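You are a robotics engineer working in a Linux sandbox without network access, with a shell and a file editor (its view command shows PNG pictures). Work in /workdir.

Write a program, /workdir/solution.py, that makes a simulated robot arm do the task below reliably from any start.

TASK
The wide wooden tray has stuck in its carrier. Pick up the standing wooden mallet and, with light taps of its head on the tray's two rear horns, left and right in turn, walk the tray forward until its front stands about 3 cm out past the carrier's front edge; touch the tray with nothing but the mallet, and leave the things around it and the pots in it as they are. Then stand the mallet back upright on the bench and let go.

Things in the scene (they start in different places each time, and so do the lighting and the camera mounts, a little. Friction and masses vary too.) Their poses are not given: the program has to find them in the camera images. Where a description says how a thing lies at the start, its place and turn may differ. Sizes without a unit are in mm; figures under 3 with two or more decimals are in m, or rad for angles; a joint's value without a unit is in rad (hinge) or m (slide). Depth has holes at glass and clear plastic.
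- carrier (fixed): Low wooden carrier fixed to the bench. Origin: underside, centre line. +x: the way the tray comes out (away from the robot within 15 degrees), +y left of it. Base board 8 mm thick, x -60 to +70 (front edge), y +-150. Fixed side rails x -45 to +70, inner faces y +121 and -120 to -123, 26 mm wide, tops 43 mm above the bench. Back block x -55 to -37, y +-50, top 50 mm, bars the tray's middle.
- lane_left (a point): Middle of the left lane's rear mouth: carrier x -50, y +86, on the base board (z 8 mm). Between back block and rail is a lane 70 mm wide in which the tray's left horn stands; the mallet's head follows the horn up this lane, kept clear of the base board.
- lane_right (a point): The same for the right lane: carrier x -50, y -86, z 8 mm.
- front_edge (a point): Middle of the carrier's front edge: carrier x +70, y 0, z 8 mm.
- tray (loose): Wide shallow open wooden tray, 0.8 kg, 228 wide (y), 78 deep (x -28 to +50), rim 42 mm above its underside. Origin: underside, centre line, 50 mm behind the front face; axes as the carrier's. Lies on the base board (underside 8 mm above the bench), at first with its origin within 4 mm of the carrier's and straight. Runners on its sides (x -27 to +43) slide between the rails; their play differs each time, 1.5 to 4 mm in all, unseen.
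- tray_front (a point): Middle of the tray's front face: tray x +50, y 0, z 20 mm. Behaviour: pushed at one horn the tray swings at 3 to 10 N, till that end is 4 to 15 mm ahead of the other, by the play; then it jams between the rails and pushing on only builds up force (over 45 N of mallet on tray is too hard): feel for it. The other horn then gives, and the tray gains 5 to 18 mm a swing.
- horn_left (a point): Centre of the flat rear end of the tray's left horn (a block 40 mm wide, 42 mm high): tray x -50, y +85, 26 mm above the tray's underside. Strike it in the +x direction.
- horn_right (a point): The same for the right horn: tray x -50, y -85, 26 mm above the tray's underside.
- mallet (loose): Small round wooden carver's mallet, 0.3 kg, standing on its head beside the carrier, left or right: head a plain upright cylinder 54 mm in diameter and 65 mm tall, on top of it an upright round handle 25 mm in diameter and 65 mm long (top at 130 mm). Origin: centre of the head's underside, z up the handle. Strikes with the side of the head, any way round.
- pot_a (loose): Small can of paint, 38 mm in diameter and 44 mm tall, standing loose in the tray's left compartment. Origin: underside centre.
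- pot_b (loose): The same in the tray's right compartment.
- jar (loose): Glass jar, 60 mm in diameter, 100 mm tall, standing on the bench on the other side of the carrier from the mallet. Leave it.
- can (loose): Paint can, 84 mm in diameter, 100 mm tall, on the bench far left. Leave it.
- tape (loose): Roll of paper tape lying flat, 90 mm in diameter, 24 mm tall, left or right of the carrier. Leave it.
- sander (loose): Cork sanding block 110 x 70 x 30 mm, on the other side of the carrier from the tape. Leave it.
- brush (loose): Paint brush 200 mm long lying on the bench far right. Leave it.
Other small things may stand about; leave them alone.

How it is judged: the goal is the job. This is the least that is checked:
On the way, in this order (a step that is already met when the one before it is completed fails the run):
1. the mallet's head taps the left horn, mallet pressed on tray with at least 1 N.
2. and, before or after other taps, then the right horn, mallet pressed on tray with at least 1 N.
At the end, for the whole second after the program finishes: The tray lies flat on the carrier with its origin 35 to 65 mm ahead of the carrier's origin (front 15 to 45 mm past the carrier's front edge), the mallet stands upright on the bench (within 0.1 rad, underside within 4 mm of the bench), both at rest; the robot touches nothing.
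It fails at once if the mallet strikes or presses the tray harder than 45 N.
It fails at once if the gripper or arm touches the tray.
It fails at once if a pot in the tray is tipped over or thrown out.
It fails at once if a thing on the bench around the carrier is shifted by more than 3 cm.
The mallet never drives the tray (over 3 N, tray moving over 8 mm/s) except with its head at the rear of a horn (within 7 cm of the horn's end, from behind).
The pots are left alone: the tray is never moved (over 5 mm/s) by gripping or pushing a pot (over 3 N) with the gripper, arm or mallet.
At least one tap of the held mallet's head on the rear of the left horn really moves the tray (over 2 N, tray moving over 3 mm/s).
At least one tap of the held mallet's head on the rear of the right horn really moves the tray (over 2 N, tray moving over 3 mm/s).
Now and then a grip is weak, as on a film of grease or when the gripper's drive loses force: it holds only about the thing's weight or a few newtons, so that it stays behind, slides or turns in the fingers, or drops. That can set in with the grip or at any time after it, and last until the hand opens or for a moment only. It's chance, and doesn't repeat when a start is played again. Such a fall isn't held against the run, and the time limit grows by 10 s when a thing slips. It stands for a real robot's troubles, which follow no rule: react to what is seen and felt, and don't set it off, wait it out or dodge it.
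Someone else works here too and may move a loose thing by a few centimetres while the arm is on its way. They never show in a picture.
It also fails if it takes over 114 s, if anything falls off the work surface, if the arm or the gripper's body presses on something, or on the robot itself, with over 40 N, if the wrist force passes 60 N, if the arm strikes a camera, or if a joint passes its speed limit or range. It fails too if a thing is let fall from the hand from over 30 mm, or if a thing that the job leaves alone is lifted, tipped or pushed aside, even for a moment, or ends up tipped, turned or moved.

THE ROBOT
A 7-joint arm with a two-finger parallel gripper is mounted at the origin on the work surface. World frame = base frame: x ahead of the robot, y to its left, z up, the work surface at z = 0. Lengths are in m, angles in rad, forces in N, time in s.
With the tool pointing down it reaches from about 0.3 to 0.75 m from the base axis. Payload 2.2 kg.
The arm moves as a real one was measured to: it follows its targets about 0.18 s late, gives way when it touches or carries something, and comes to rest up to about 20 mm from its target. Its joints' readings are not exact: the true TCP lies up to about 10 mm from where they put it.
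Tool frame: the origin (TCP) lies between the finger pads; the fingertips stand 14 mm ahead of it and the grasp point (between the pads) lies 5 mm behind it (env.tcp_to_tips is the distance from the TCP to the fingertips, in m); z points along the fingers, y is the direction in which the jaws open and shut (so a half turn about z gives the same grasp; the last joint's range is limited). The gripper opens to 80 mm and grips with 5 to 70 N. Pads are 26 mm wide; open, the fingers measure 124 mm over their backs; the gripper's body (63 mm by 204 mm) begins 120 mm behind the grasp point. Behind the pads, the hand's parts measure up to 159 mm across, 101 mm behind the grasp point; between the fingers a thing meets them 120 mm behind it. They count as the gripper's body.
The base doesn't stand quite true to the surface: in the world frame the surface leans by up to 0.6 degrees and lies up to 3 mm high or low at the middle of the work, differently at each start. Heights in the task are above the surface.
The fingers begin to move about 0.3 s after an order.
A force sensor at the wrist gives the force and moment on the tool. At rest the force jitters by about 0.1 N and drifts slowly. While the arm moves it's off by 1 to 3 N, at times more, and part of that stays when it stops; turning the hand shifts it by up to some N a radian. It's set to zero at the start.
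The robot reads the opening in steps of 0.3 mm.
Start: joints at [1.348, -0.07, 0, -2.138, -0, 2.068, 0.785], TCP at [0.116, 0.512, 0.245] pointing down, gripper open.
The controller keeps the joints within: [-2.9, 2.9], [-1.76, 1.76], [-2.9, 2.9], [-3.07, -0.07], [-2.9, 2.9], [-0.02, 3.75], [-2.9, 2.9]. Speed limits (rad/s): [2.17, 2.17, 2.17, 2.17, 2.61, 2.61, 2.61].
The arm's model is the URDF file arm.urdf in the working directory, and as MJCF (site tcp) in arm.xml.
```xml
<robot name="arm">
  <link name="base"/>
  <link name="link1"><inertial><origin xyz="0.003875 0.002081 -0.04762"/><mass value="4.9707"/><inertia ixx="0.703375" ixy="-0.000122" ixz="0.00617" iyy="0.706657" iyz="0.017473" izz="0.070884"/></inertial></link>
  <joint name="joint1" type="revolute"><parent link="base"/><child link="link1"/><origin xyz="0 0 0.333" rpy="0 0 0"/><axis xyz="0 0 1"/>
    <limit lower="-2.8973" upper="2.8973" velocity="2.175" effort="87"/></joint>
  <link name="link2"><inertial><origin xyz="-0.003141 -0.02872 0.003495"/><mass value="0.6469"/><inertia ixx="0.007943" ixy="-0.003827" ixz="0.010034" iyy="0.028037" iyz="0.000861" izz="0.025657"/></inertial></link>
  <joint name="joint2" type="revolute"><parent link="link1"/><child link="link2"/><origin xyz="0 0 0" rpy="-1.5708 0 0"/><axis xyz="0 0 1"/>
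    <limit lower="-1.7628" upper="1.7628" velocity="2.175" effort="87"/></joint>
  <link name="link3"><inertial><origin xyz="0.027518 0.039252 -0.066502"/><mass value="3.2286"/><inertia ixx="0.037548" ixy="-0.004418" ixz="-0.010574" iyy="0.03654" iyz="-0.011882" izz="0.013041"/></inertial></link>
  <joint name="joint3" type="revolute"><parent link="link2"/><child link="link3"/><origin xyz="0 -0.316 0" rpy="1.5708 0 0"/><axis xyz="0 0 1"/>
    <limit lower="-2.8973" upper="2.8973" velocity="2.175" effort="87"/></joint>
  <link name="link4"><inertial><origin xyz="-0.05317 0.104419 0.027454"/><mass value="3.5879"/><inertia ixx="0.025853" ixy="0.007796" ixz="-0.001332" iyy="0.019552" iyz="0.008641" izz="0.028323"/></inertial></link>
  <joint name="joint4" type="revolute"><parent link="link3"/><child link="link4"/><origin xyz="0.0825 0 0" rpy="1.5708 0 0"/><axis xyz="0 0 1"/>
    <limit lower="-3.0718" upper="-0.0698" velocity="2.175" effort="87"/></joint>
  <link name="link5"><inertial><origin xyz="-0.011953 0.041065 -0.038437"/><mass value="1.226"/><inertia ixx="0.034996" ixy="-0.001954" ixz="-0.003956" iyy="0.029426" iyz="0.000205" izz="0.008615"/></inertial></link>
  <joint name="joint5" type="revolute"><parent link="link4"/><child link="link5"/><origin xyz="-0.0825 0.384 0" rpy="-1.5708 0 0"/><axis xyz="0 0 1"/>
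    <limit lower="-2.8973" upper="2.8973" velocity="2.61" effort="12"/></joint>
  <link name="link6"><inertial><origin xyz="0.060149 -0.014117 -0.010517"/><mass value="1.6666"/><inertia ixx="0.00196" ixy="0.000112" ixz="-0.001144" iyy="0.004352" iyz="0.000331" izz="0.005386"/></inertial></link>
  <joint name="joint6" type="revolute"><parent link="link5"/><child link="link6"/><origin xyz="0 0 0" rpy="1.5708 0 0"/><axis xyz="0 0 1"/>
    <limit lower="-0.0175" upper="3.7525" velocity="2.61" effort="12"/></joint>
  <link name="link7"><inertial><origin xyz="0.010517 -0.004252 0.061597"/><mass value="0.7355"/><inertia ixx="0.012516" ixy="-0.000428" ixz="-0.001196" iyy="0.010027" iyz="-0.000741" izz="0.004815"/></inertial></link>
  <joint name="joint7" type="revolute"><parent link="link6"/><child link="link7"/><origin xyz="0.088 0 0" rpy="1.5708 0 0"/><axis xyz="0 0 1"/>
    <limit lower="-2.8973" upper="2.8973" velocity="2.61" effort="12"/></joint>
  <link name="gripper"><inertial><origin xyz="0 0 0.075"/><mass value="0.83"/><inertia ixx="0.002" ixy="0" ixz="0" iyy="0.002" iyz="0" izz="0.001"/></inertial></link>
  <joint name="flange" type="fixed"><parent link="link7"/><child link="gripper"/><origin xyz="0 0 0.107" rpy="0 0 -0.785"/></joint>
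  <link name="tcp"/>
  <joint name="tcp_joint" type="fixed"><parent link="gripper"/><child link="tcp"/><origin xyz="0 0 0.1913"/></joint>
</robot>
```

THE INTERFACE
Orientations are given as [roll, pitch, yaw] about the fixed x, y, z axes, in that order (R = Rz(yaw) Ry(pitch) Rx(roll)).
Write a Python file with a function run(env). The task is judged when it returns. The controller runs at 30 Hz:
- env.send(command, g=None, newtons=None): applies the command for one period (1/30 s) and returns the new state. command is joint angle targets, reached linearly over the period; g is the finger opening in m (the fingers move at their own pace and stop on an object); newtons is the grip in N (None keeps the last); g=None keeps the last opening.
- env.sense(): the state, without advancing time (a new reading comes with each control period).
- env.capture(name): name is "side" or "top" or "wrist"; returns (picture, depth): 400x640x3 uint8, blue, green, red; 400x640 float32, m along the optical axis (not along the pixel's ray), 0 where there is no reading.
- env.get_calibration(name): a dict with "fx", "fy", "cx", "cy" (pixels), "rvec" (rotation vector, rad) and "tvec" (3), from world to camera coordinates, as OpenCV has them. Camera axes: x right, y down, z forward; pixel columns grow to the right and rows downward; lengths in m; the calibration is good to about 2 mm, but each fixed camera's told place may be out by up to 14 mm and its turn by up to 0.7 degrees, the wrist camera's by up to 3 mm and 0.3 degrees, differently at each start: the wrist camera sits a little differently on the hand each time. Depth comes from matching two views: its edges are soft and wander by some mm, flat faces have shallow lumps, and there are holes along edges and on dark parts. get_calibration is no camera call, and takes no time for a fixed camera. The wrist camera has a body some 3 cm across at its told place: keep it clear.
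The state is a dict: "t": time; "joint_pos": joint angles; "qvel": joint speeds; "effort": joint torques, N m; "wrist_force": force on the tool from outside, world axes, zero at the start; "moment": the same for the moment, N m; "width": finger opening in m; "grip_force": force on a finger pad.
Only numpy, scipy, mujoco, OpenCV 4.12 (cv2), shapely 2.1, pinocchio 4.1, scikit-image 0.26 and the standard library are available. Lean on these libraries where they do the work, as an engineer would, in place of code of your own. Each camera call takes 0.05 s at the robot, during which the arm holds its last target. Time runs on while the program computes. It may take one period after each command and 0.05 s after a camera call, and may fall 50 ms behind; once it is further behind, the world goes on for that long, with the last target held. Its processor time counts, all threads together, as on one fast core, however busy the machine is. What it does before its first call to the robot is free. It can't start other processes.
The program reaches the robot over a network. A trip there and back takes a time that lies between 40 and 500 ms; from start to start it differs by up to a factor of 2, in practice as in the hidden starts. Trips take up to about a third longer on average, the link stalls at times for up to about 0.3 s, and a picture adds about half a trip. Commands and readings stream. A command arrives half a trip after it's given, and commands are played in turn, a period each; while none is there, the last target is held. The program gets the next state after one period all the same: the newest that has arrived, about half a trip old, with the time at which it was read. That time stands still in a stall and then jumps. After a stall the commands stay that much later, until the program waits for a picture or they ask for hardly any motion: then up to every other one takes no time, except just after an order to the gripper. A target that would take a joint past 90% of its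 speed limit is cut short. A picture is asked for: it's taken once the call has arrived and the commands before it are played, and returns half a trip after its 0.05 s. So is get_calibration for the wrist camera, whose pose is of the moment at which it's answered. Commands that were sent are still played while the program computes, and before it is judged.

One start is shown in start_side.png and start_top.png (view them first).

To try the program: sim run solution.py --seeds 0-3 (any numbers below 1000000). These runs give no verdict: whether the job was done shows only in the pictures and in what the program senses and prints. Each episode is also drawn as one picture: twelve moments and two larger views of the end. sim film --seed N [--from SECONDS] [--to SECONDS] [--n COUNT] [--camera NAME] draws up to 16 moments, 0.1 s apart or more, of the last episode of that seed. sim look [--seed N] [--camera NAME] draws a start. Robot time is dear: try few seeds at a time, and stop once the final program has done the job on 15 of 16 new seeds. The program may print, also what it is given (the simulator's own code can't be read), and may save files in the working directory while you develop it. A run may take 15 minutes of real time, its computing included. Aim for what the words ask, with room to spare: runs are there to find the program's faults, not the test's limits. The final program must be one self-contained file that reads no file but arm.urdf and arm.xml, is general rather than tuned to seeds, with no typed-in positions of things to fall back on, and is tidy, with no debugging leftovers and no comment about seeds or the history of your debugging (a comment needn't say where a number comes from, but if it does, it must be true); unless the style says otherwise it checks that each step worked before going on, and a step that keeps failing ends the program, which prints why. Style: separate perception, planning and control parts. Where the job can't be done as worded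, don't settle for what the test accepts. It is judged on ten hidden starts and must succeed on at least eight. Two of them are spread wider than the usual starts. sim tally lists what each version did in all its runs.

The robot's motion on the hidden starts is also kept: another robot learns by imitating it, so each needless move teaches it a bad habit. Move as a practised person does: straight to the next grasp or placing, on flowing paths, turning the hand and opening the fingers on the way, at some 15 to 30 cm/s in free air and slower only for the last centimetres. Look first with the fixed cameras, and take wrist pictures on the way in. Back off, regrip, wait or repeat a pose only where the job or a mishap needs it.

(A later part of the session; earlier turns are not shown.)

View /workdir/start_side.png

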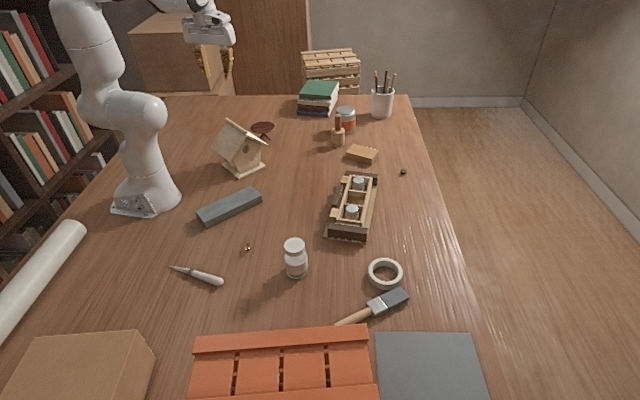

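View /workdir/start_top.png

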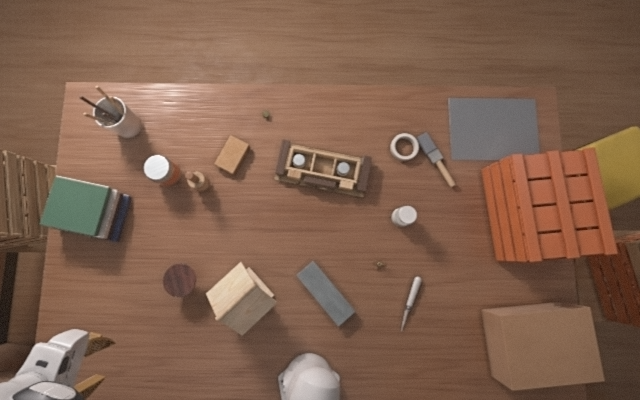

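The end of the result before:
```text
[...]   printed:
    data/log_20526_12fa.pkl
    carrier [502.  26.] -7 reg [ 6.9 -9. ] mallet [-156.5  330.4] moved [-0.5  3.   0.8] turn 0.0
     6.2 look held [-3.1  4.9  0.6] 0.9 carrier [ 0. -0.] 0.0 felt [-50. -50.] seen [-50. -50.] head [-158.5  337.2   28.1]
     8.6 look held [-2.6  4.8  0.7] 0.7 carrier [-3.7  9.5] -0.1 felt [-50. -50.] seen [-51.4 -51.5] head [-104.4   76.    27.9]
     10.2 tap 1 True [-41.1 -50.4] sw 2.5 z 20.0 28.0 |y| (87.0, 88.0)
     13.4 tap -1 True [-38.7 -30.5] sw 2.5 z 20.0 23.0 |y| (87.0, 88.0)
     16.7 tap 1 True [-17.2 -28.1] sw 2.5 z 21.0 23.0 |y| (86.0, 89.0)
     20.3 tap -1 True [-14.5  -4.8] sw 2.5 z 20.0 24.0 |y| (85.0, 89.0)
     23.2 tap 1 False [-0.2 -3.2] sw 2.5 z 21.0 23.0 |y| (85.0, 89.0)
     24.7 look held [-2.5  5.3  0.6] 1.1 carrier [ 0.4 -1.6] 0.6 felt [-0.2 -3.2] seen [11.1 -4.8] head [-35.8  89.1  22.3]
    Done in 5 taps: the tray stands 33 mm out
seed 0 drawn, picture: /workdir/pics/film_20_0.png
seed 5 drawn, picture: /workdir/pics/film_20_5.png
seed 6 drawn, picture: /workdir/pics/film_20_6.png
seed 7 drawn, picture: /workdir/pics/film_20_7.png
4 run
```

```bash
cd /workdir; cat > dev/plot.py <<'E'
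import sys;sys.path.insert(0,'.')
from solution import *
import pickle
rows=[]
for f in sys.argv[1:]:
    log,tr=pickle.load(open(f,'rb'))
    t=np.array([x[0]['t'] for x in tr]);A=np.array([x[2][:3,3] for x in tr]);F=np.array([x[0]['wrist_force']-x[3] for x in tr])
    class E:
        def sense(s):return tr[0][0]
    arm=Arm(E());v=np.array([np.linalg.norm(arm.kinematics(x[0]['joint_pos'])[1][:3]@x[0]['qvel']) for x in tr])
    im=np.full((400,1900,3),255,'uint8');k=1500/t[-1]
    for s in range(0,int(t[-1]),2):cv2.line(im,(int(s*k),0),(int(s*k),400),(230,)*3);cv2.putText(im,str(s),(int(s*k),395),0,.4,0)
    for y in(50,100,150,200,250,300,350):cv2.line(im,(0,y),(1500,y),(225,)*3)
    def pl(x,y,c):cv2.polylines(im,[np.c_[x,y].astype('int32')],False,c,1,16)
    pl(t*k,150-v*500,(0,0,0));pl(t*k,350+F[:,0]*10,(0,0,255));pl(t*k,350-F[:,1]*10,(0,160,0));pl(t*k,350-F[:,2]*10,(255,0,0));pl(t*k,200-A[:,2]*1000,(200,0,200))
    pl(1700-A[:,1]*500,100-A[:,0]*1000,(0,0,0))
    rows.append(im)
cv2.imwrite('pics/a.png',np.vstack(rows))
E
python dev/plot.py data/log_20526_{6c03,3a22,12fa}.pkl
```

View /workdir/pics/a.png

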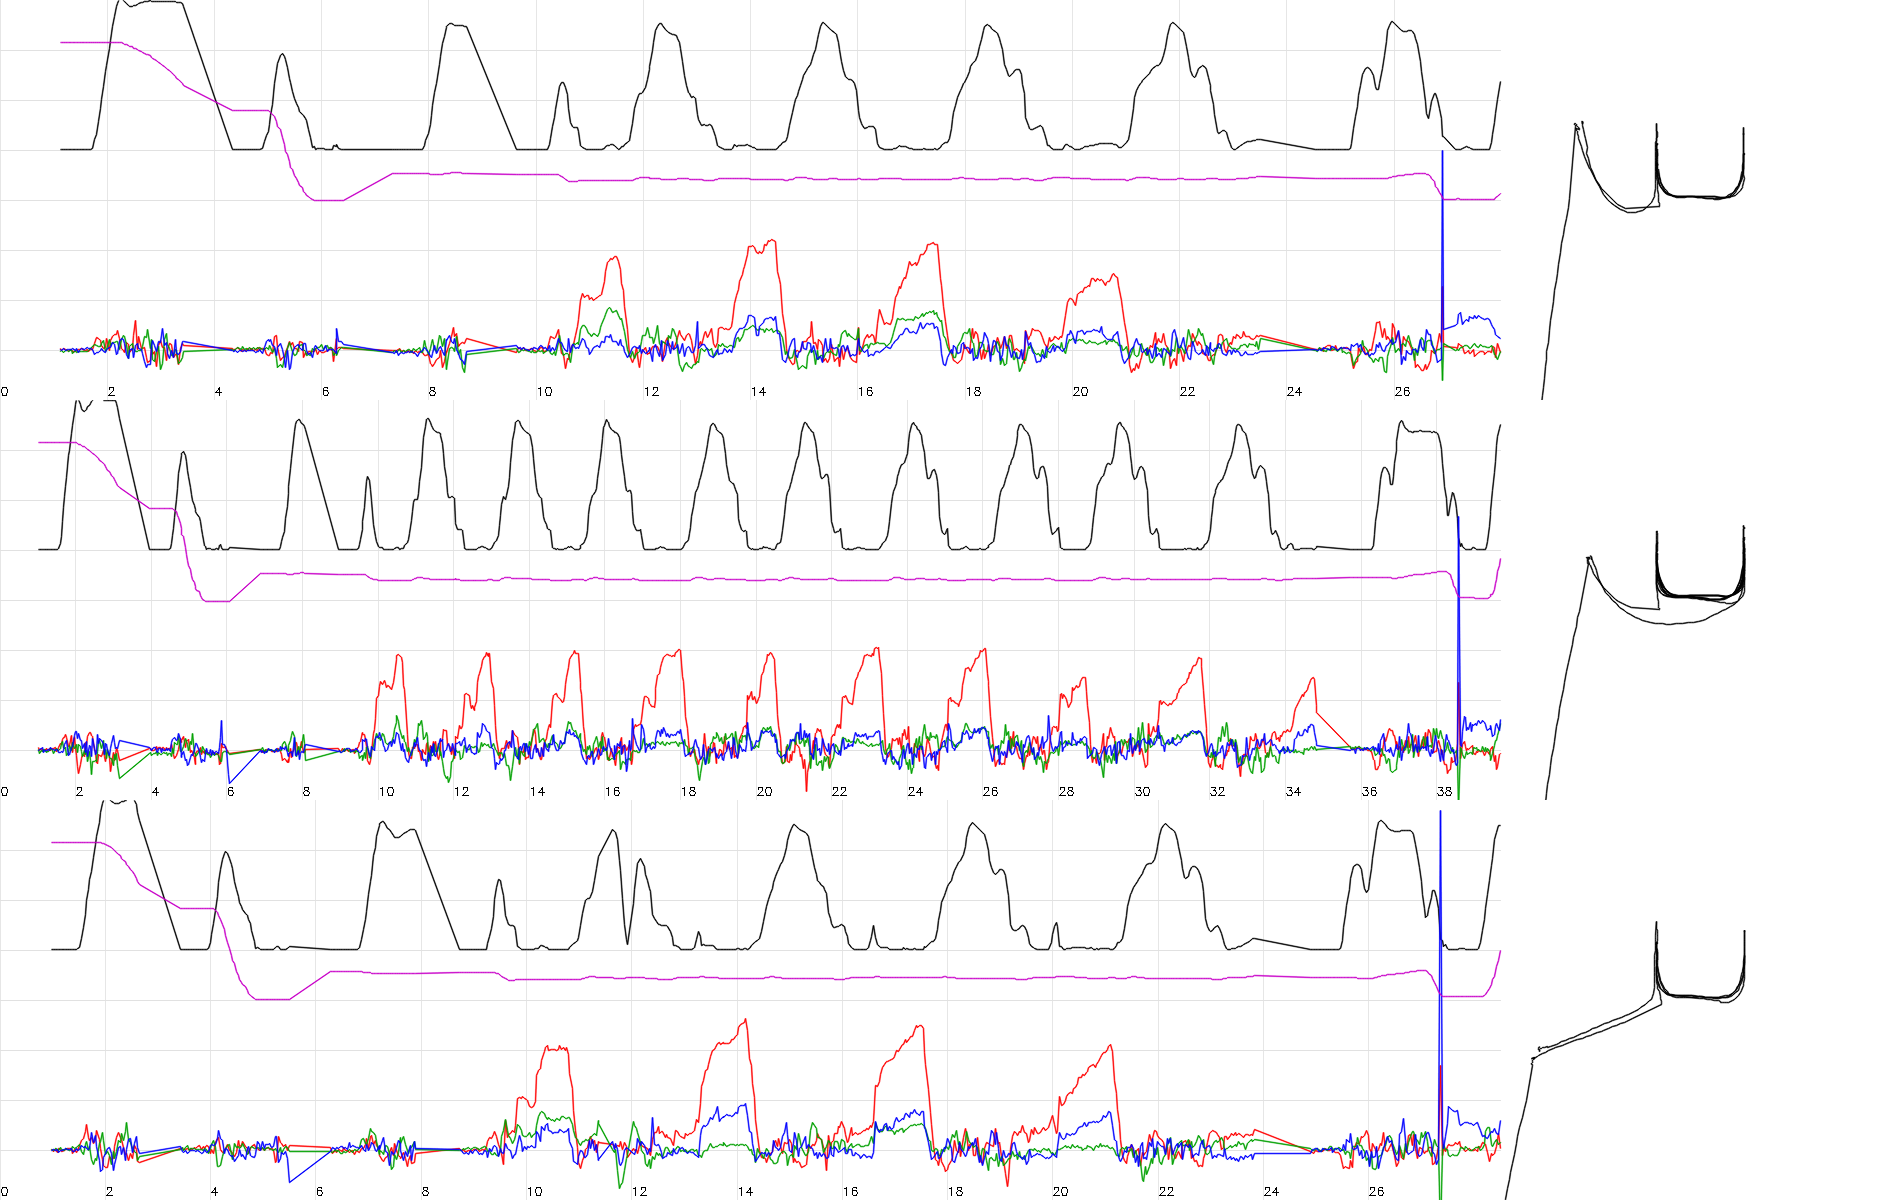

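```bash
cd /workdir; PYTHONPATH=dev python - <<'E'
from ed import Ed
e=Ed()
e.rep("0.07, 0.04, 0.02","0.07, 0.025, 0.02")
e.rep("(0.006, 0.016), (LANDING_SPEED","(0.005, 0.018), (LANDING_SPEED")
e.rep("home - 0.004 * UP","home - 0.003 * UP")
e.rep("np.abs(handle).max() > 0.008:","np.any(np.abs(handle) > (0.008, 0.010, 0.007)):")
e.save()
s=open('dev/logtail.py').read()
s=s.replace("r = env.send(c, **k); log","r = SPOOF(env.send(c, **k)); log").replace("r = env.sense(); log","r = SPOOF(env.sense()); log").replace("_run = run","_run = run\nSPOOF = globals().get('SPOOF', lambda r: r)")
open('dev/logtail.py','w').write(s)
E
cat > dev/fault.py <<'E'

_F = {'on': False, 'done': False, 'n': 0, 'until': -1, 't': 0}
def FAULT(j, k):
    p = j.planned()[:3, 3]; _F['t'] = j.arm.state['t']
    if not _F['done'] and j.holding and (COND):
        _F['on'] = _F['done'] = True; print('FAULT at', _F['t'], p * 1e3); return {'g': 0.0256}
    if _F['on']:
        _F['n'] += 1; _F['until'] = _F['t'] + 1.5
        if k.get('g', 0) > 0.03: _F['on'] = False; _F['until'] = -1
        elif _F['n'] > DURATION: _F['on'] = False; return {'g': 0.0, 'newtons': GRIP_FORCE}
    return k
def SPOOF(r):
    if r['t'] < _F['until'] and r['width'] > 0.01: r = dict(r, width=0.0228, grip_force=float(GRIP_FORCE))
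    return r
E
mk(){ sed "s/COND/$2/; s/DURATION/$3/" dev/fault.py | cat solution.py - dev/logtail.py > dev/f_$1.py; }
mk cross "j.taps==1 and p[0]<-0.085" 9999
mk carry "j.taps==0 and j.rest_force.any() and p[2]>0.02" 9999
mk push "j.taps==2 and p[1]>0.05" 9999
mk lift "True" 9999
sim run dev/f_cross.py --seeds 6; sim run dev/f_carry.py --seeds 4;sim run dev/f_push.py --seeds 7; sim run dev/f_lift.py --seeds 3
```

```text
seed 6: ran (40.11 s, 0.88 s of it while the program computed)
  peaks (forces smoothed over 0.04 s; joint_speed as a share of its limit): {'wrist_N': 11.72, 'joint_speed': 0.35}
  printed:
    data/log_20625_46c8.pkl
    carrier [486.  22.] -4 reg [ 7.7 -4.6] mallet [-63.2 344.1] moved [2.  3.3 0.2] turn 0.0
     6.6 look held [-0.9  2.9  0.2] 0.3 carrier [0. 0.] 0.0 felt [-50. -50.] seen [-50. -50.] head [-61.3 351.2  27.2]
     9.2 look held [-1.   3.1  0.3] 0.1 carrier [-5.4  5.1] 0.9 felt [-50. -50.] seen [-45.8 -45.3] head [-100.3   81.    27.4]
     10.6 tap 1 True [-36.3 -44.4] sw 2.6 z 19.0 27.0 |y| (87.0, 87.0)
    FAULT at 11.075 [-85.2  76.7  21. ]
    12.2 s: the mallet's weight is gone
    13.5 s: the mallet is not in the hand
     19.3 look held [-1.3  3.8  0.2] 0.3 carrier [ 0. -0.] -0.0 felt [-35.9 -44.3] seen [-35.9 -44.3] head [-98.4  -3.3  28.1]
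     21.2 look held [-1.   3.4  0.3] 0.2 carrier [-0.4 -2.8] 0.2 felt [-35.9 -44.3] seen [-35.6 -45.7] head [-108.9  -82.4   24.7]
     23.3 tap -1 True [-33.6 -26.1] sw 2.5 z 20.0 25.0 |y| (86.0, 88.0)
     26.3 tap 1 True [-14.  -23.7] sw 2.5 z 20.0 23.0 |y| (85.0, 88.0)
     29.7 tap -1 True [-11.7  -3.1] sw 2.5 z 20.0 23.0 |y| (84.0, 88.0)
     32.4 tap 1 False [-1.6 -1.7] sw 2.5 z 20.0 23.0 |y| (84.0, 88.0)
     33.8 look held [-1.2  3.5  0.3] 0.1 carrier [0.3 1.6] -0.2 felt [-1.6 -1.7] seen [ 5.5 -2.6] head [-38.9  85.3  20.6]
    Done in 5 taps: the tray stands 31 mm out
seed 6 drawn, picture: /workdir/pics/film_21_6.png
1 run
seed 4: ran (33.48 s, 0.69 s of it while the program computed)
  peaks (forces smoothed over 0.04 s; joint_speed as a share of its limit): {'wrist_N': 16.77, 'joint_speed': 0.29}
  printed:
    data/log_20679_954b.pkl
    carrier [562. -54.] -12 reg [ 6.2 -9.5] mallet [-227.7  475. ] moved [0.7 2.9 0.4] turn 0.0
     5.6 look held [-2.2  3.1  1.6] 0.1 carrier [-0.  0.] 0.0 felt [-50. -50.] seen [-50. -50.] head [-226.8  480.6   27.1]
    FAULT at 5.5667 [-229.2  480.6   27.5]
    6.5 s: the mallet's weight is gone
    7.2 s: the mallet is not in the hand
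     12.7 look held [-2.3  3.5  1.8] 0.1 carrier [0. 0.] 0.0 felt [-50. -50.] seen [-50. -50.] head [-218.5  464.6   25.6]
     15.5 look held [-1.7  3.5  1.9] 0.3 carrier [4.  4.6] 0.2 felt [-50. -50.] seen [-48.7 -49.7] head [-110.7   79.2   26.9]
     16.9 tap 1 True [-38.3 -48.6] sw 2.5 z 19.0 27.0 |y| (87.0, 88.0)
     19.5 tap -1 True [-36.  -27.1] sw 2.5 z 19.0 22.0 |y| (87.0, 88.0)
     22.2 tap 1 True [-13.2 -24.3] sw 2.5 z 19.0 22.0 |y| (86.0, 89.0)
     25.3 tap -1 True [-10.8  -0.3] sw 2.5 z 19.0 22.0 |y| (85.0, 89.0)
     26.5 look held [-1.7  3.9  1.8] 0.4 carrier [-1.2 -2.9] -0.2 felt [-10.8  -0.3] seen [-10.8   2.5] head [-38.8 -84.5  21.8]
    Done in 4 taps: the tray stands 26 mm out
seed 4 drawn, picture: /workdir/pics/film_22_4.png
1 run
seed 7: stopped at 35.46 s: the arm or the gripper's body pressed on something with over 40 N (gripper body/arm wrist3 on tray_c2) (35.46 s, 0.61 s of it while the program computed)
  peaks (forces smoothed over 0.04 s; joint_speed as a share of its limit): {'wrist_N': 38.06, 'joint_speed': 0.67}
  printed:
    data/log_20729_7f69.pkl
    carrier [502.  26.] -7 reg [ 6.9 -9. ] mallet [-156.5  330.4] moved [-0.9  3.2  0.9] turn 0.0
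     6.1 look held [-2.5  5.   0.4] 0.8 carrier [ 0. -0.] 0.0 felt [-50. -50.] seen [-50. -50.] head [-158.7  337.8   27.9]
     8.5 look held [-2.8  5.1  0.5] 0.8 carrier [-3.8  9.4] 0.0 felt [-50. -50.] seen [-51.2 -51.1] head [-104.1   75.5   28.1]
     9.9 tap 1 True [-40.9 -50.1] sw 2.5 z 19.0 28.0 |y| (85.0, 86.0)
     13.1 tap -1 True [-38.9 -31. ] sw 2.5 z 16.0 24.0 |y| (85.0, 88.0)
    FAULT at 14.3 [-93.6  54.5  21. ]
     16.5 tap 1 True [-10.9 -26.9] sw 2.5 z 21.0 26.0 |y| (86.0, 88.0)
     19.9 tap -1 False [-7.7  5.1] sw 2.5 z 25.0 31.0 |y| (84.0, 88.0)
     SLIP [  5.2 -37.   -5.2] [-1.2 57.3] at [ -19.9 -130.3   24. ] 0.0228 50.0
    21.4 s: the mallet has slipped in the fingers
     SLIP [ 2.1 49.3 22. ] [-1.9 -0.5] at [-35.9 -86.4  49.9] 0.000316 0.0
    28.6 s: the mallet has slipped in the fingers
     SLIP [16.5 17.1 -4.7] [-20.9 -53.3] at [-15.4 -67.3  23.6] 0.000316 0.0
    33.2 s: the mallet has slipped in the fingers
    Stopped: the path leaves the arm's reach
seed 7 drawn, picture: /workdir/pics/film_23_7.png
1 run
seed 3: ran (37.15 s, 0.58 s of it while the program computed)
  peaks (forces smoothed over 0.04 s; joint_speed as a share of its limit): {'wrist_N': 12.05, 'joint_speed': 0.37}; upsets: ['mallet was moved 25 mm at 4.1 s']
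  printed:
    data/log_20773_85a4.pkl
    carrier [ 570. -130.] 1 reg [-4.1  3.9] mallet [-208.  -150.6] moved [-6.  18.6  0.3] turn 0.0
    FAULT at 7.075 [-214.  -132.     0.7]
     SLIP [ -5.6   1.8 -29.4] [ 1.9 -0.5] at [-218.5 -129.4    1.3] 0.0228 50.0
    8.5 s: the mallet has slipped in the fingers
     12.5 look held [-1.3 -3.1  1.8] 0.4 carrier [-0.  0.] -0.0 felt [-50. -50.] seen [-50. -50.] head [-221.7 -130.9   29.1]
     14.9 look held [-1.1 -3.3  1.7] 0.5 carrier [8.1 0.3] 0.6 felt [-50. -50.] seen [-52.5 -52.3] head [-112.5   89.7   21.8]
     16.8 tap 1 True [-42.8 -51.3] sw 2.5 z 19.0 22.0 |y| (87.0, 87.0)
     19.7 tap -1 True [-40.6 -32.1] sw 2.5 z 19.0 22.0 |y| (85.0, 87.0)
     22.7 tap 1 True [-20.  -29.6] sw 2.5 z 19.0 21.0 |y| (85.0, 88.0)
     26.1 tap -1 True [-17.6  -8.4] sw 2.5 z 19.0 22.0 |y| (85.0, 88.0)
     29.2 tap 1 False [ 1.  -3.9] sw 2.5 z 19.0 21.0 |y| (85.0, 88.0)
     30.7 look held [-1.6 -3.4  1.6] 0.4 carrier [-0.2 -0.5] 0.0 felt [ 1.  -3.9] seen [ 8.7 -4.4] head [-35.8  88.2  20.4]
    Done in 5 taps: the tray stands 32 mm out
seed 3 drawn, picture: /workdir/pics/film_24_3.png
1 run
```

```bash
cd /workdir; python dev/tr.py data/log_20729_7f69.pkl 14.3 21.5 3 | cut -c1-175; sim film --seed 7 --from 14 --to 30 --n 16 --camera wrist; sim film --seed 6 --from 11 --to 19 --n 12 --camera wrist
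```

```text
14.39 [-91.   67.1  21. ] [-68.7 -87.5  23.1] p-1.0 F [ 0.7 -0.6  0.3] M [-1.9  0.7 -0.1] cmd [ 10.  160.9   3.6] w22.8 g50 -38.9 -30.7
14.50 [-83.1  80.2  21. ] [-81.2 -82.2  22.6] p-0.8 F [-0.4 -2.2 -0.8] M [-1.9  1.8 -0. ] cmd [ 33.7 160.    3.6] w22.8 g50 -38.9 -30.7
14.60 [-72.1  86.3  21. ] [-90.4 -71.2  21.7] p-0.6 F [-0.8 -0.  -0.6] M [-1.3  2.5  0. ] cmd [ 51.5 148.3   6.3] w22.8 g50 -38.9 -30.7
14.70 [-63.6  87.   21. ] [-95.7 -51.8  21.1] p-0.5 F [-1.1 -0.8  1.1] M [-1.4  0.8 -0. ] cmd [ 59.1 123.5  10.2] w22.8 g50 -38.9 -30.7
14.78 [-56.6  87.   21. ] [-97.6 -29.1  21.2] p-0.2 F [-0.8  0.5 -0.2] M [-0.4  1.5  0.1] cmd [ 60.7 104.7  11.2] w22.8 g50 -38.9 -30.7
14.90 [-49.6  87.   21. ] [-97.1  -6.1  21.6] p0.0 F [0.8 1.  2.3] M [ 0.2 -0.1  0.1] cmd [63.6 75.8  9.9] w22.8 g50 -38.9 -30.7
15.00 [-42.6  87.   21. ] [-96.   20.2  21.8] p0.1 F [0.1 0.1 0.2] M [ 0.   0.1 -0. ] cmd [66.  51.1 11.1] w22.8 g50 -38.9 -30.7
15.10 [-40.4  87.   21. ] [-95.7  43.8  21.7] p0.3 F [0.6 1.  1.8] M [0.9 0.6 0.1] cmd [62.5 27.9 15. ] w22.8 g50 -38.9 -30.7
15.19 [-40.4  87.   21. ] [-94.5  65.   21.5] p0.4 F [0.1 2.4 0.1] M [2.4 1.6 0.1] cmd [52.9 11.9 15.9] w22.8 g50 -38.9 -30.7
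15.30 [-38.9  87.   21. ] [-92.2  73.2  21.5] p0.5 F [0.6 0.7 1.5] M [2.1 1.  0. ] cmd [48.  -1.1 12.6] w22.8 g50 -38.9 -30.7
15.40 [-37.4  87.   21. ] [-78.9  85.9  21.9] p0.4 F [-0.3  1.1  4. ] M [0.1 3.5 0.2] cmd [37.5 -5.1 11.5] w22.8 g50 -38.9 -30.7
15.50 [-35.6  87.   21. ] [-65.8  88.3  23.9] p0.3 F [-0.7  0.5  3.2] M [0.3 3.6 0.2] cmd [29.1 -4.2 10.2] w22.8 g50 -38.6 -30.7
15.60 [-28.6  87.   21. ] [-59.1  87.1  25. ] p0.2 F [-2.7  0.   1.6] M [1.1 8.5 0.2] cmd [34.6 -4.3  6.8] w22.8 g50 -32.6 -30.1
15.70 [-22.7  87.   21. ] [-55.   86.1  25.3] p0.2 F [-1.9  0.2  1.9] M [ 2.2 10.   0.2] cmd [35.9 -3.9  9.2] w22.8 g50 -28.7 -29.7
15.80 [-18.  87.  21.] [-50.7  86.3  25.4] p0.1 F [-0.7  0.3  0.5] M [1.7 5.9 0.2] cmd [34.7 -3.9 10.6] w22.8 g50 -24.1 -29.2
15.90 [-16.  87.  21.] [-48.4  86.3  25.5] p0.0 F [-1.6  0.8  0.3] M [1.8 5.9 0.1] cmd [33.  -3.5 11.7] w22.8 g50 -21.6 -29.0
15.99 [-14.  87.  21.] [-48.4  86.3  25.6] p0.0 F [-1.5  0.6  0.6] M [1.3 5.9 0.1] cmd [36.5 -3.8  9.8] w22.8 g50 -21.6 -29.0
16.09 [-12.  87.  21.] [-48.4  86.3  25.5] p0.0 F [-1.5  0.3  0.8] M [1.4 6.  0.1] cmd [38.3 -4.1 10.2] w22.8 g50 -21.6 -29.0
16.20 [-10.  87.  21.] [-48.4  86.3  25.6] p0.0 F [-1.6  0.4  0.3] M [1.3 6.6 0.2] cmd [40.  -4.4 10.5] w22.8 g50 -21.6 -29.0
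16.29 [-8. 87. 21.] [-48.   86.3  25.6] p0.0 F [-3.5  0.8  0.5] M [ 2.3 11.1  0.2] cmd [40.7 -4.4 10.8] w22.8 g50 -21.6 -29.0
16.40 [-6. 87. 21.] [-44.2  86.2  25.7] p-0.1 F [-2.2  0.1  0.5] M [2.4 7.8 0.2] cmd [36.3 -3.7 10.7] w22.8 g50 -18.3 -28.7
16.49 [-4. 87. 21.] [-36.5  86.   26. ] p-0.2 F [-7.7  1.4  6.1] M [ 6.5 29.5  0.9] cmd [34.3 -2.9 10. ] w22.8 g50 -10.9 -26.9
16.59 [-4.9 87.  21. ] [-36.5  85.5  26.2] p0.1 F [-7.5  1.7  4. ] M [ 5.3 26.9  0.7] cmd [32.5 -2.  10.6] w22.8 g50 -10.9 -26.9
16.70 [-13.  87.  21.] [-36.5  85.5  26.2] p0.2 F [-7.7  1.4  3.7] M [ 5.2 27.1  0.7] cmd [12.4  1.1 14.9] w22.8 g50 -10.9 -26.9
16.80 [-27.  87.  21.] [-36.4  85.5  26.2] p0.2 F [-8.5  1.6  4.4] M [ 5.3 30.   0.7] cmd [-4.4  2.5 13.6] w22.8 g50 -10.9 -26.9
16.90 [-41.9  87.   21. ] [-36.2  85.6  26.2] p0.2 F [-9.   1.4  4.5] M [ 5.5 31.9  0.8] cmd [-17.9   3.6  10.3] w22.8 g50 -10.9 -26.9
17.00 [-56.8  86.7  21. ] [-36.   85.7  26.3] p0.2 F [-9.5  1.1  4.8] M [ 5.8 33.7  0.8] cmd [-31.1   5.    8.5] w22.8 g50 -10.9 -26.9
17.08 [-71.3  83.2  21. ] [-35.8  85.7  26.4] p0.2 F [-9.8  1.5  4.4] M [ 6.  35.1  0.7] cmd [-46.    2.5   8.2] w22.8 g50 -10.9 -26.9
17.19 [-84.3  73.8  21. ] [-35.7  85.7  26.4] p0.3 F [-10.3   1.4   5.1] M [ 6.1 36.5  0.7] cmd [-59.4 -11.7   7.8] w22.8 g50 -10.9 -26.9
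17.30 [-92.1  60.1  21. ] [-35.6  85.7  26.6] p0.5 F [-10.3   1.8   5.8] M [ 6.7 38.   0.6] cmd [-66.6 -25.5   5. ] w22.8 g50 -10.9 -26.9
17.40 [-94.   41.2  21. ] [-35.8  85.6  26.5] p0.6 F [-6.9  1.1  3.2] M [ 5.3 25.4  0.4] cmd [-66.8 -43.6   3.2] w22.8 g50 -10.9 -26.9
17.50 [-94.   17.5  21. ] [-36.9  85.9  26.2] p0.3 F [-2.2  0.4  0.2] M [2.6 9.3 0.2] cmd [-68.1 -68.8   4.6] w22.8 g50 -10.9 -26.9
17.58 [-94.   -6.4  21. ] [-39.1  87.2  25.7] p-0.5 F [0.3 0.1 1.3] M [1.  1.  0.1] cmd [-68.9 -90.4   5.2] w22.8 g50 -10.9 -26.9
17.69 [-94.  -30.2  21. ] [-45.2  87.8  25.7] p-1.1 F [ 1.3 -0.8  3.1] M [-0.8 -1.7 -0.1] cmd [ -63.9 -114.4    4.5] w22.8 g50 -10.9 -26.9
17.80 [-93.6 -52.5  21. ] [-53.6  87.9  26.9] p-1.2 F [2.3 0.7 1.1] M [ 0.6 -2.5 -0.1] cmd [ -55.9 -137.3    2.9] w22.8 g50 -10.9 -26.9
17.89 [-88.8 -68.5  21. ] [-64.8  86.1  26.9] p-1.1 F [1.1 1.9 0.8] M [ 2.3 -1.1  0.2] cmd [ -31.3 -150.    -2.5] w22.8 g50 -10.9 -26.9
18.00 [-78.2 -80.1  21. ] [-77.1  79.9  26. ] p-1.0 F [1.1 1.3 2.7] M [2.6 0.5 0.3] cmd [  -2.2 -155.1   -3.4] w22.8 g50 -10.9 -26.9
18.10 [-64.3 -86.   21. ] [-90.1  64.1  24.9] p-0.7 F [-0.3  1.8  0.3] M [2.3 1.1 0.3] cmd [  22.1 -147.9   -1.1] w22.8 g50 -10.9 -26.9
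18.20 [-53.9 -87.   21. ] [-94.4  45.2  24.6] p-0.5 F [0.8 0.1 2. ] M [0.9 0.8 0.1] cmd [  34.5 -128.1    4.6] w22.8 g50 -10.9 -26.9
18.30 [-46.9 -87.   21. ] [-94.2  25.3  24.8] p-0.5 F [-0.1 -1.7  1.8] M [-0.4  0.3  0.1] cmd [  39.3 -104.2    7.1] w22.8 g50 -10.9 -26.9
18.40 [-39.9 -87.   21. ] [-93.6  -4.2  25.5] p-0.5 F [ 0.3 -0.1  2.3] M [-0.4  0.3 -0. ] cmd [ 50.6 -81.    5.3] w22.8 g50 -10.9 -26.9
18.49 [-32.9 -87.   21. ] [-93.8 -28.3  25.9] p-0.5 F [0.2 0.1 2.3] M [-0.5  0.5 -0. ] cmd [ 60.3 -60.5   6.4] w22.8 g50 -10.9 -26.9
18.60 [-28.3 -87.   21. ] [-94.  -50.8  26.2] p-0.4 F [ 0.5 -1.2  0.6] M [-1.  -0.7 -0.1] cmd [ 66.7 -37.9   9. ] w22.8 g50 -10.9 -26.9
18.69 [-28.3 -87.   21. ] [-90.8 -68.4  26.1] p-0.4 F [-1.3 -0.3  1.1] M [-1.   2.   0.1] cmd [ 58.2 -22.2  12.3] w22.8 g50 -10.9 -26.9
18.80 [-27.3 -87.   21. ] [-81.5 -80.2  26. ] p-0.2 F [ 0.3 -0.5  2. ] M [-0.9  1.5  0. ] cmd [ 50.4 -10.    9.2] w22.8 g50 -10.9 -26.9
18.90 [-25.8 -87.   21. ] [-67.7 -87.   26.1] p0.1 F [-0.4 -1.2  2. ] M [-1.3 -0.2 -0. ] cmd [39.9 -3.7  8.1] w22.8 g50 -10.9 -26.9
18.99 [-23.8 -87.   21. ] [-53.4 -88.4  26.1] p-0.0 F [ 1.  -0.   0.7] M [ 0.1 -1.1  0. ] cmd [29.8 -2.   8.6] w22.8 g50 -10.9 -26.4
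19.09 [-16.8 -87.   21. ] [-45.5 -88.3  25.9] p-0.2 F [ 1.1 -0.5  0.7] M [-0.3  0.2 -0. ] cmd [32.8 -2.7  6.2] w22.8 g50 -10.1 -18.6
19.20 [-14.8 -87.   21. ] [-39.9 -88.3  26. ] p-0.3 F [ 0.7 -0.3  0.5] M [0.1 0.5 0. ] cmd [25.4 -1.5 10.2] w22.8 g50 -9.6 -13.1
19.30 [-12.8 -87.   21. ] [-32.8 -88.2  27.1] p-0.6 F [ 0.6 -0.9  0.9] M [-0.1  0.2 -0. ] cmd [21.1 -1.   7.2] w22.8 g50 -8.9 -6.1
19.39 [-10.8 -87.   21. ] [-27.8 -88.2  28.7] p-0.8 F [ 0.9 -0.4  1.6] M [ 0.  -0.7 -0. ] cmd [21.6 -1.1  4.1] w22.8 g50 -8.4 -1.3
19.50 [ -8.8 -87.   21. ] [-27.1 -88.2  29.6] p-1.0 F [-0.2 -0.5  1.1] M [-0.3  0.4  0. ] cmd [23.4 -1.4  3.1] w22.8 g50 -8.3 -0.6
19.59 [ -6.8 -87.   21. ] [-27.  -88.2  29.7] p-1.0 F [-0.1 -0.3  1. ] M [ 0.   0.5 -0.1] cmd [25.3 -1.6  3.3] w22.8 g50 -8.3 -0.5
19.70 [ -4.8 -87.   21. ] [-27.  -88.2  29.8] p-1.0 F [-0.1 -0.3  1. ] M [0.  0.9 0. ] cmd [27.  -1.9  3.6] w22.8 g50 -8.3 -0.5
19.79 [ -2.8 -87.   21. ] [-26.4 -88.2  30. ] p-1.0 F [-1.2 -0.5  0.9] M [0.1 1.9 0. ] cmd [27.5 -1.9  3.5] w22.8 g50 -8.3 0.0
19.90 [ -1.8 -87.   21. ] [-21.1 -88.1  31.1] p-1.3 F [0.5 0.1 1.7] M [-0.1  0.2 -0. ] cmd [22.3 -1.3  2.9] w22.8 g50 -7.7 5.1
20.00 [ -7.4 -87.   21. ] [-16.  -88.1  31.8] p-1.5 F [-0.1 -0.3  1.6] M [-0.1  0.6  0.1] cmd [2.4 1.6 8. ] w22.8 g50 -7.7 5.1
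20.09 [-18.7 -87.   21. ] [-13.8 -88.   31.7] p-1.5 F [-0.3  0.2  1.9] M [ 0.1  1.  -0.1] cmd [-13.9   3.8   7.5] w22.8 g50 -7.7 5.1
20.20 [-26.5 -87.   21. ] [-11.4 -88.   31. ] p-1.5 F [0.  0.5 1.8] M [ 0.1  0.9 -0. ] cmd [-21.3   4.5   2.9] w22.8 g50 -7.7 5.1
20.29 [-27.9 -87.   21. ] [ -8.6 -88.   30. ] p-1.4 F [-0.4 -0.   1.4] M [0.  0.7 0. ] cmd [-18.5   3.8  -0.5] w22.8 g50 -7.7 5.1
20.40 [-27.9 -87.   21. ] [ -6.  -88.   29.1] p-1.4 F [-0.1  0.   1. ] M [0.  0.8 0. ] cmd [-19.9   4.1   1.7] w22.8 g50 -7.7 5.1
20.48 [-27.9 -87.   21. ] [ -3.8 -87.9  28.8] p-1.5 F [-0.6 -0.3  1.6] M [-0.   0.8  0. ] cmd [-21.    4.3   2.2] w22.8 g50 -7.7 5.1
picture: /workdir/pics/part_0_7.png
picture: /workdir/pics/part_1_6.png
```

View /workdir/pics/part_0_7.png

View /workdir/pics/part_1_6.png

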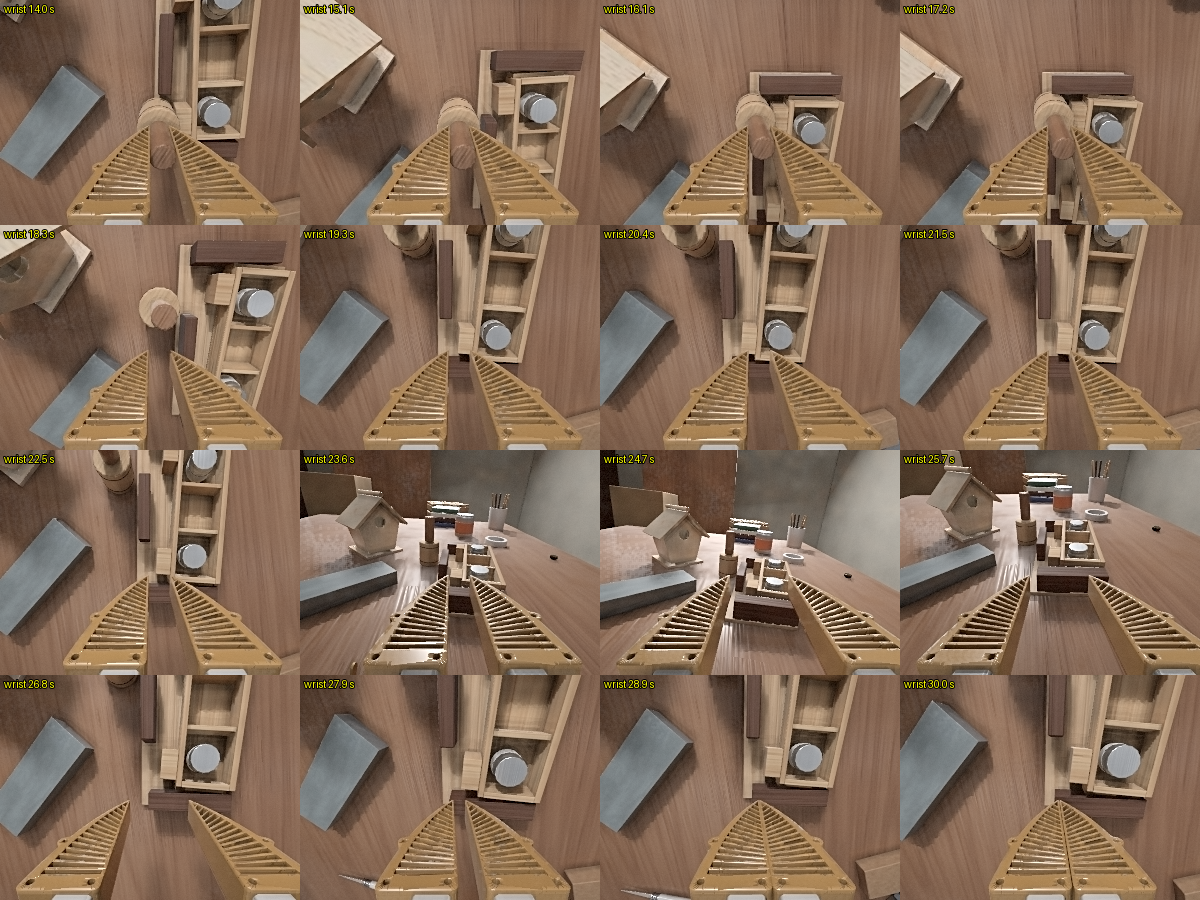

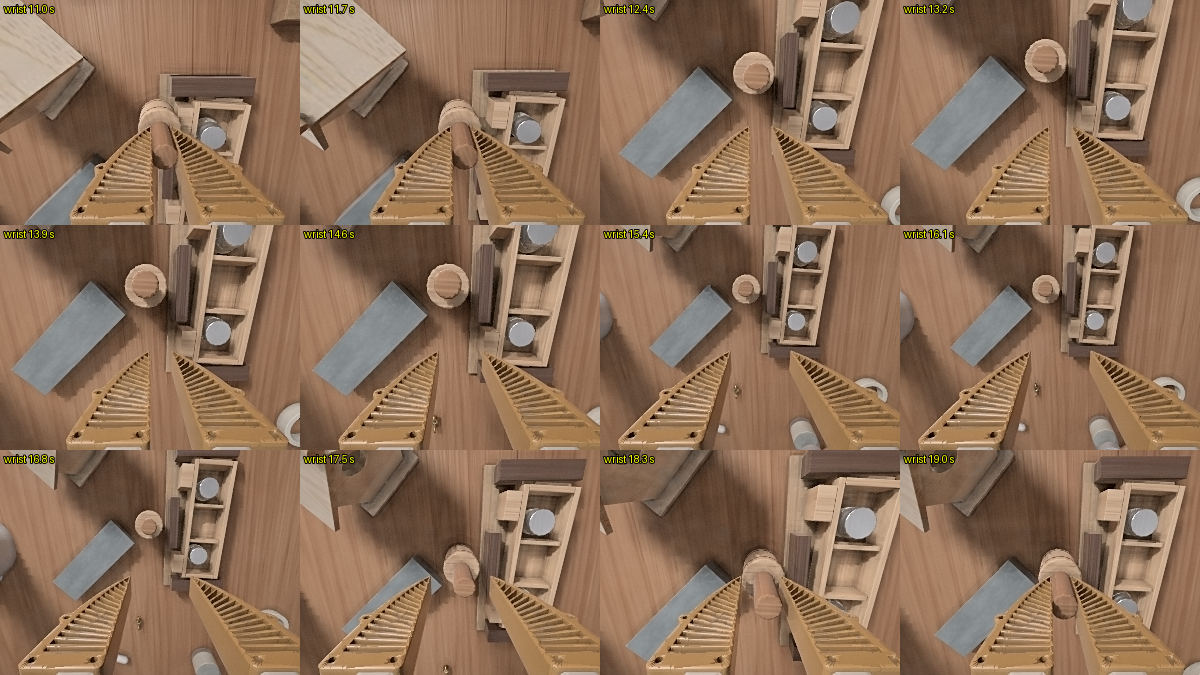

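```bash
cd /workdir; cat > dev/fz.py <<'E'
import pickle,sys,numpy as np
for f in sys.argv[1:]:
    log,tr=pickle.load(open(f,'rb'));F=np.array([x[0]['wrist_force'] for x in tr]);t=np.array([x[0]['t'] for x in tr]);out=[];ref=None;k=0
    refs={}
    for l in log:
        if l[0]=='send':k+=1
        if l[0]=='sense':refs[k]=l[1]['wrist_force']
    for i,(r,p,a,rest,h,hold,n) in enumerate(tr):
        if i in refs:ref=refs[i]
        x,y,z=a[:3,3];near=abs(abs(y)-.087)<.02 and x+.027>h[1 if y>0 else -1]-.008
        if hold and rest.any() and z>.012 and not near:out.append(F[i-7:i+1].mean(0)-ref)
    o=np.array(out);print(f,len(o),'z',o[:,2].min().round(1),o[:,2].max().round(1),o[:,2].std().round(2),'xy',np.linalg.norm(o[:,:2],axis=1).max().round(1))
E
python dev/fz.py data/log_204* data/log_205* data/log_207*
PYTHONPATH=dev python - <<'E'
from ed import Ed
e=Ed()
e.rep('''        depth = self.env.capture("wrist")[1]
        self.arm.refresh()
        points = apply(self.mount, camera_points(depth, self.wrist, max_step=0.010))
''','''        self.depth = self.env.capture("wrist")[1]
        self.arm.refresh()
        self.camera = self.arm.measured() @ self.mount
        points = apply(self.mount, camera_points(self.depth, self.wrist, max_step=0.010))
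''')
e.rep('''points[~finger & (z > -0.08)])
''','''points[~finger & (z > -0.08)])

    def confirms(self, mallet):
        """Whether the last wrist picture has the whole mallet at this pose: in view, and nowhere seen through."""
        grid = np.mgrid[-0.024:0.025:0.006, -0.024:0.025:0.006, 0:MALLET_HEIGHT:0.006].reshape(3, -1).T
        grid = grid[mallet_distance(grid) < -0.004]
        x, y, z = apply(inv(self.camera) @ mallet, grid).T
        pixels = (y / z * self.wrist["fy"] + self.wrist["cy"], x / z * self.wrist["fx"] + self.wrist["cx"])
        amiss = ndimage.map_coordinates(self.depth, pixels, order=0, cval=9) > z + 0.002
        handle = grid[:, 2] > HEAD_HEIGHT
        return max(amiss[handle].mean(), amiss[~handle].mean()) < 0.15
''')
e.rep('''        self.mount = inv(arm.measured()) @ camera_pose(self.wrist)
''','''        self.mount = inv(arm.measured()) @ camera_pose(self.wrist)
        self.depth = self.camera = None
''')
e.rep('''    def loose(self, points):
        return off_the_carrier(points, min(self.horns.values()))
''','''    def find_mallet(self, search, points, *where):
        """The mallet's pose by one of the searches, or None."""
        mallet = search(off_the_carrier(points, min(self.horns.values())), *where)
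        return mallet if mallet is not None and self.eyes.confirms(self.carrier @ mallet) else None
''')
import re
e.s=re.sub(r"= (find_\w+_mallet)\(self\.loose\((points|self\.look\(\))\)",r"= self.find_mallet(\1, \2",e.s)
e.save()
E
grep -n "find_mallet" solution.py
```

```text
data/log_20435_1c21.pkl 281 z -0.9 2.8 0.47 xy 2.6
data/log_20435_e14c.pkl 294 z -0.9 1.0 0.43 xy 1.8
data/log_20435_eb3e.pkl 209 z -0.6 3.4 0.56 xy 8.6
data/log_20526_12fa.pkl 281 z -1.1 1.5 0.4 xy 3.2
data/log_20526_3a22.pkl 442 z -1.4 2.4 0.53 xy 5.9
data/log_20526_4c72.pkl 293 z -1.2 2.1 0.4 xy 2.4
data/log_20526_6c03.pkl 270 z -0.3 3.0 0.4 xy 2.4
data/log_20729_7f69.pkl 271 z -1.3 3.3 0.88 xy 2.4
data/log_20773_85a4.pkl 283 z -1.2 1.9 0.45 xy 4.1
765:    def find_mallet(self, search, points, *where):
774:        mallet = self.find_mallet(find_held_mallet, points, expected)
801:        mallet = self.find_mallet(find_standing_mallet, points, place, 0.1)
893:        mallet = self.find_mallet(find_standing_mallet, self.look(), home, 0.05)
919:            mallet = self.find_mallet(find_held_mallet, self.look(), expected)
924:            mallet = self.find_mallet(find_standing_mallet, self.look(), self.planned()[:3, 3], 0.25)
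```

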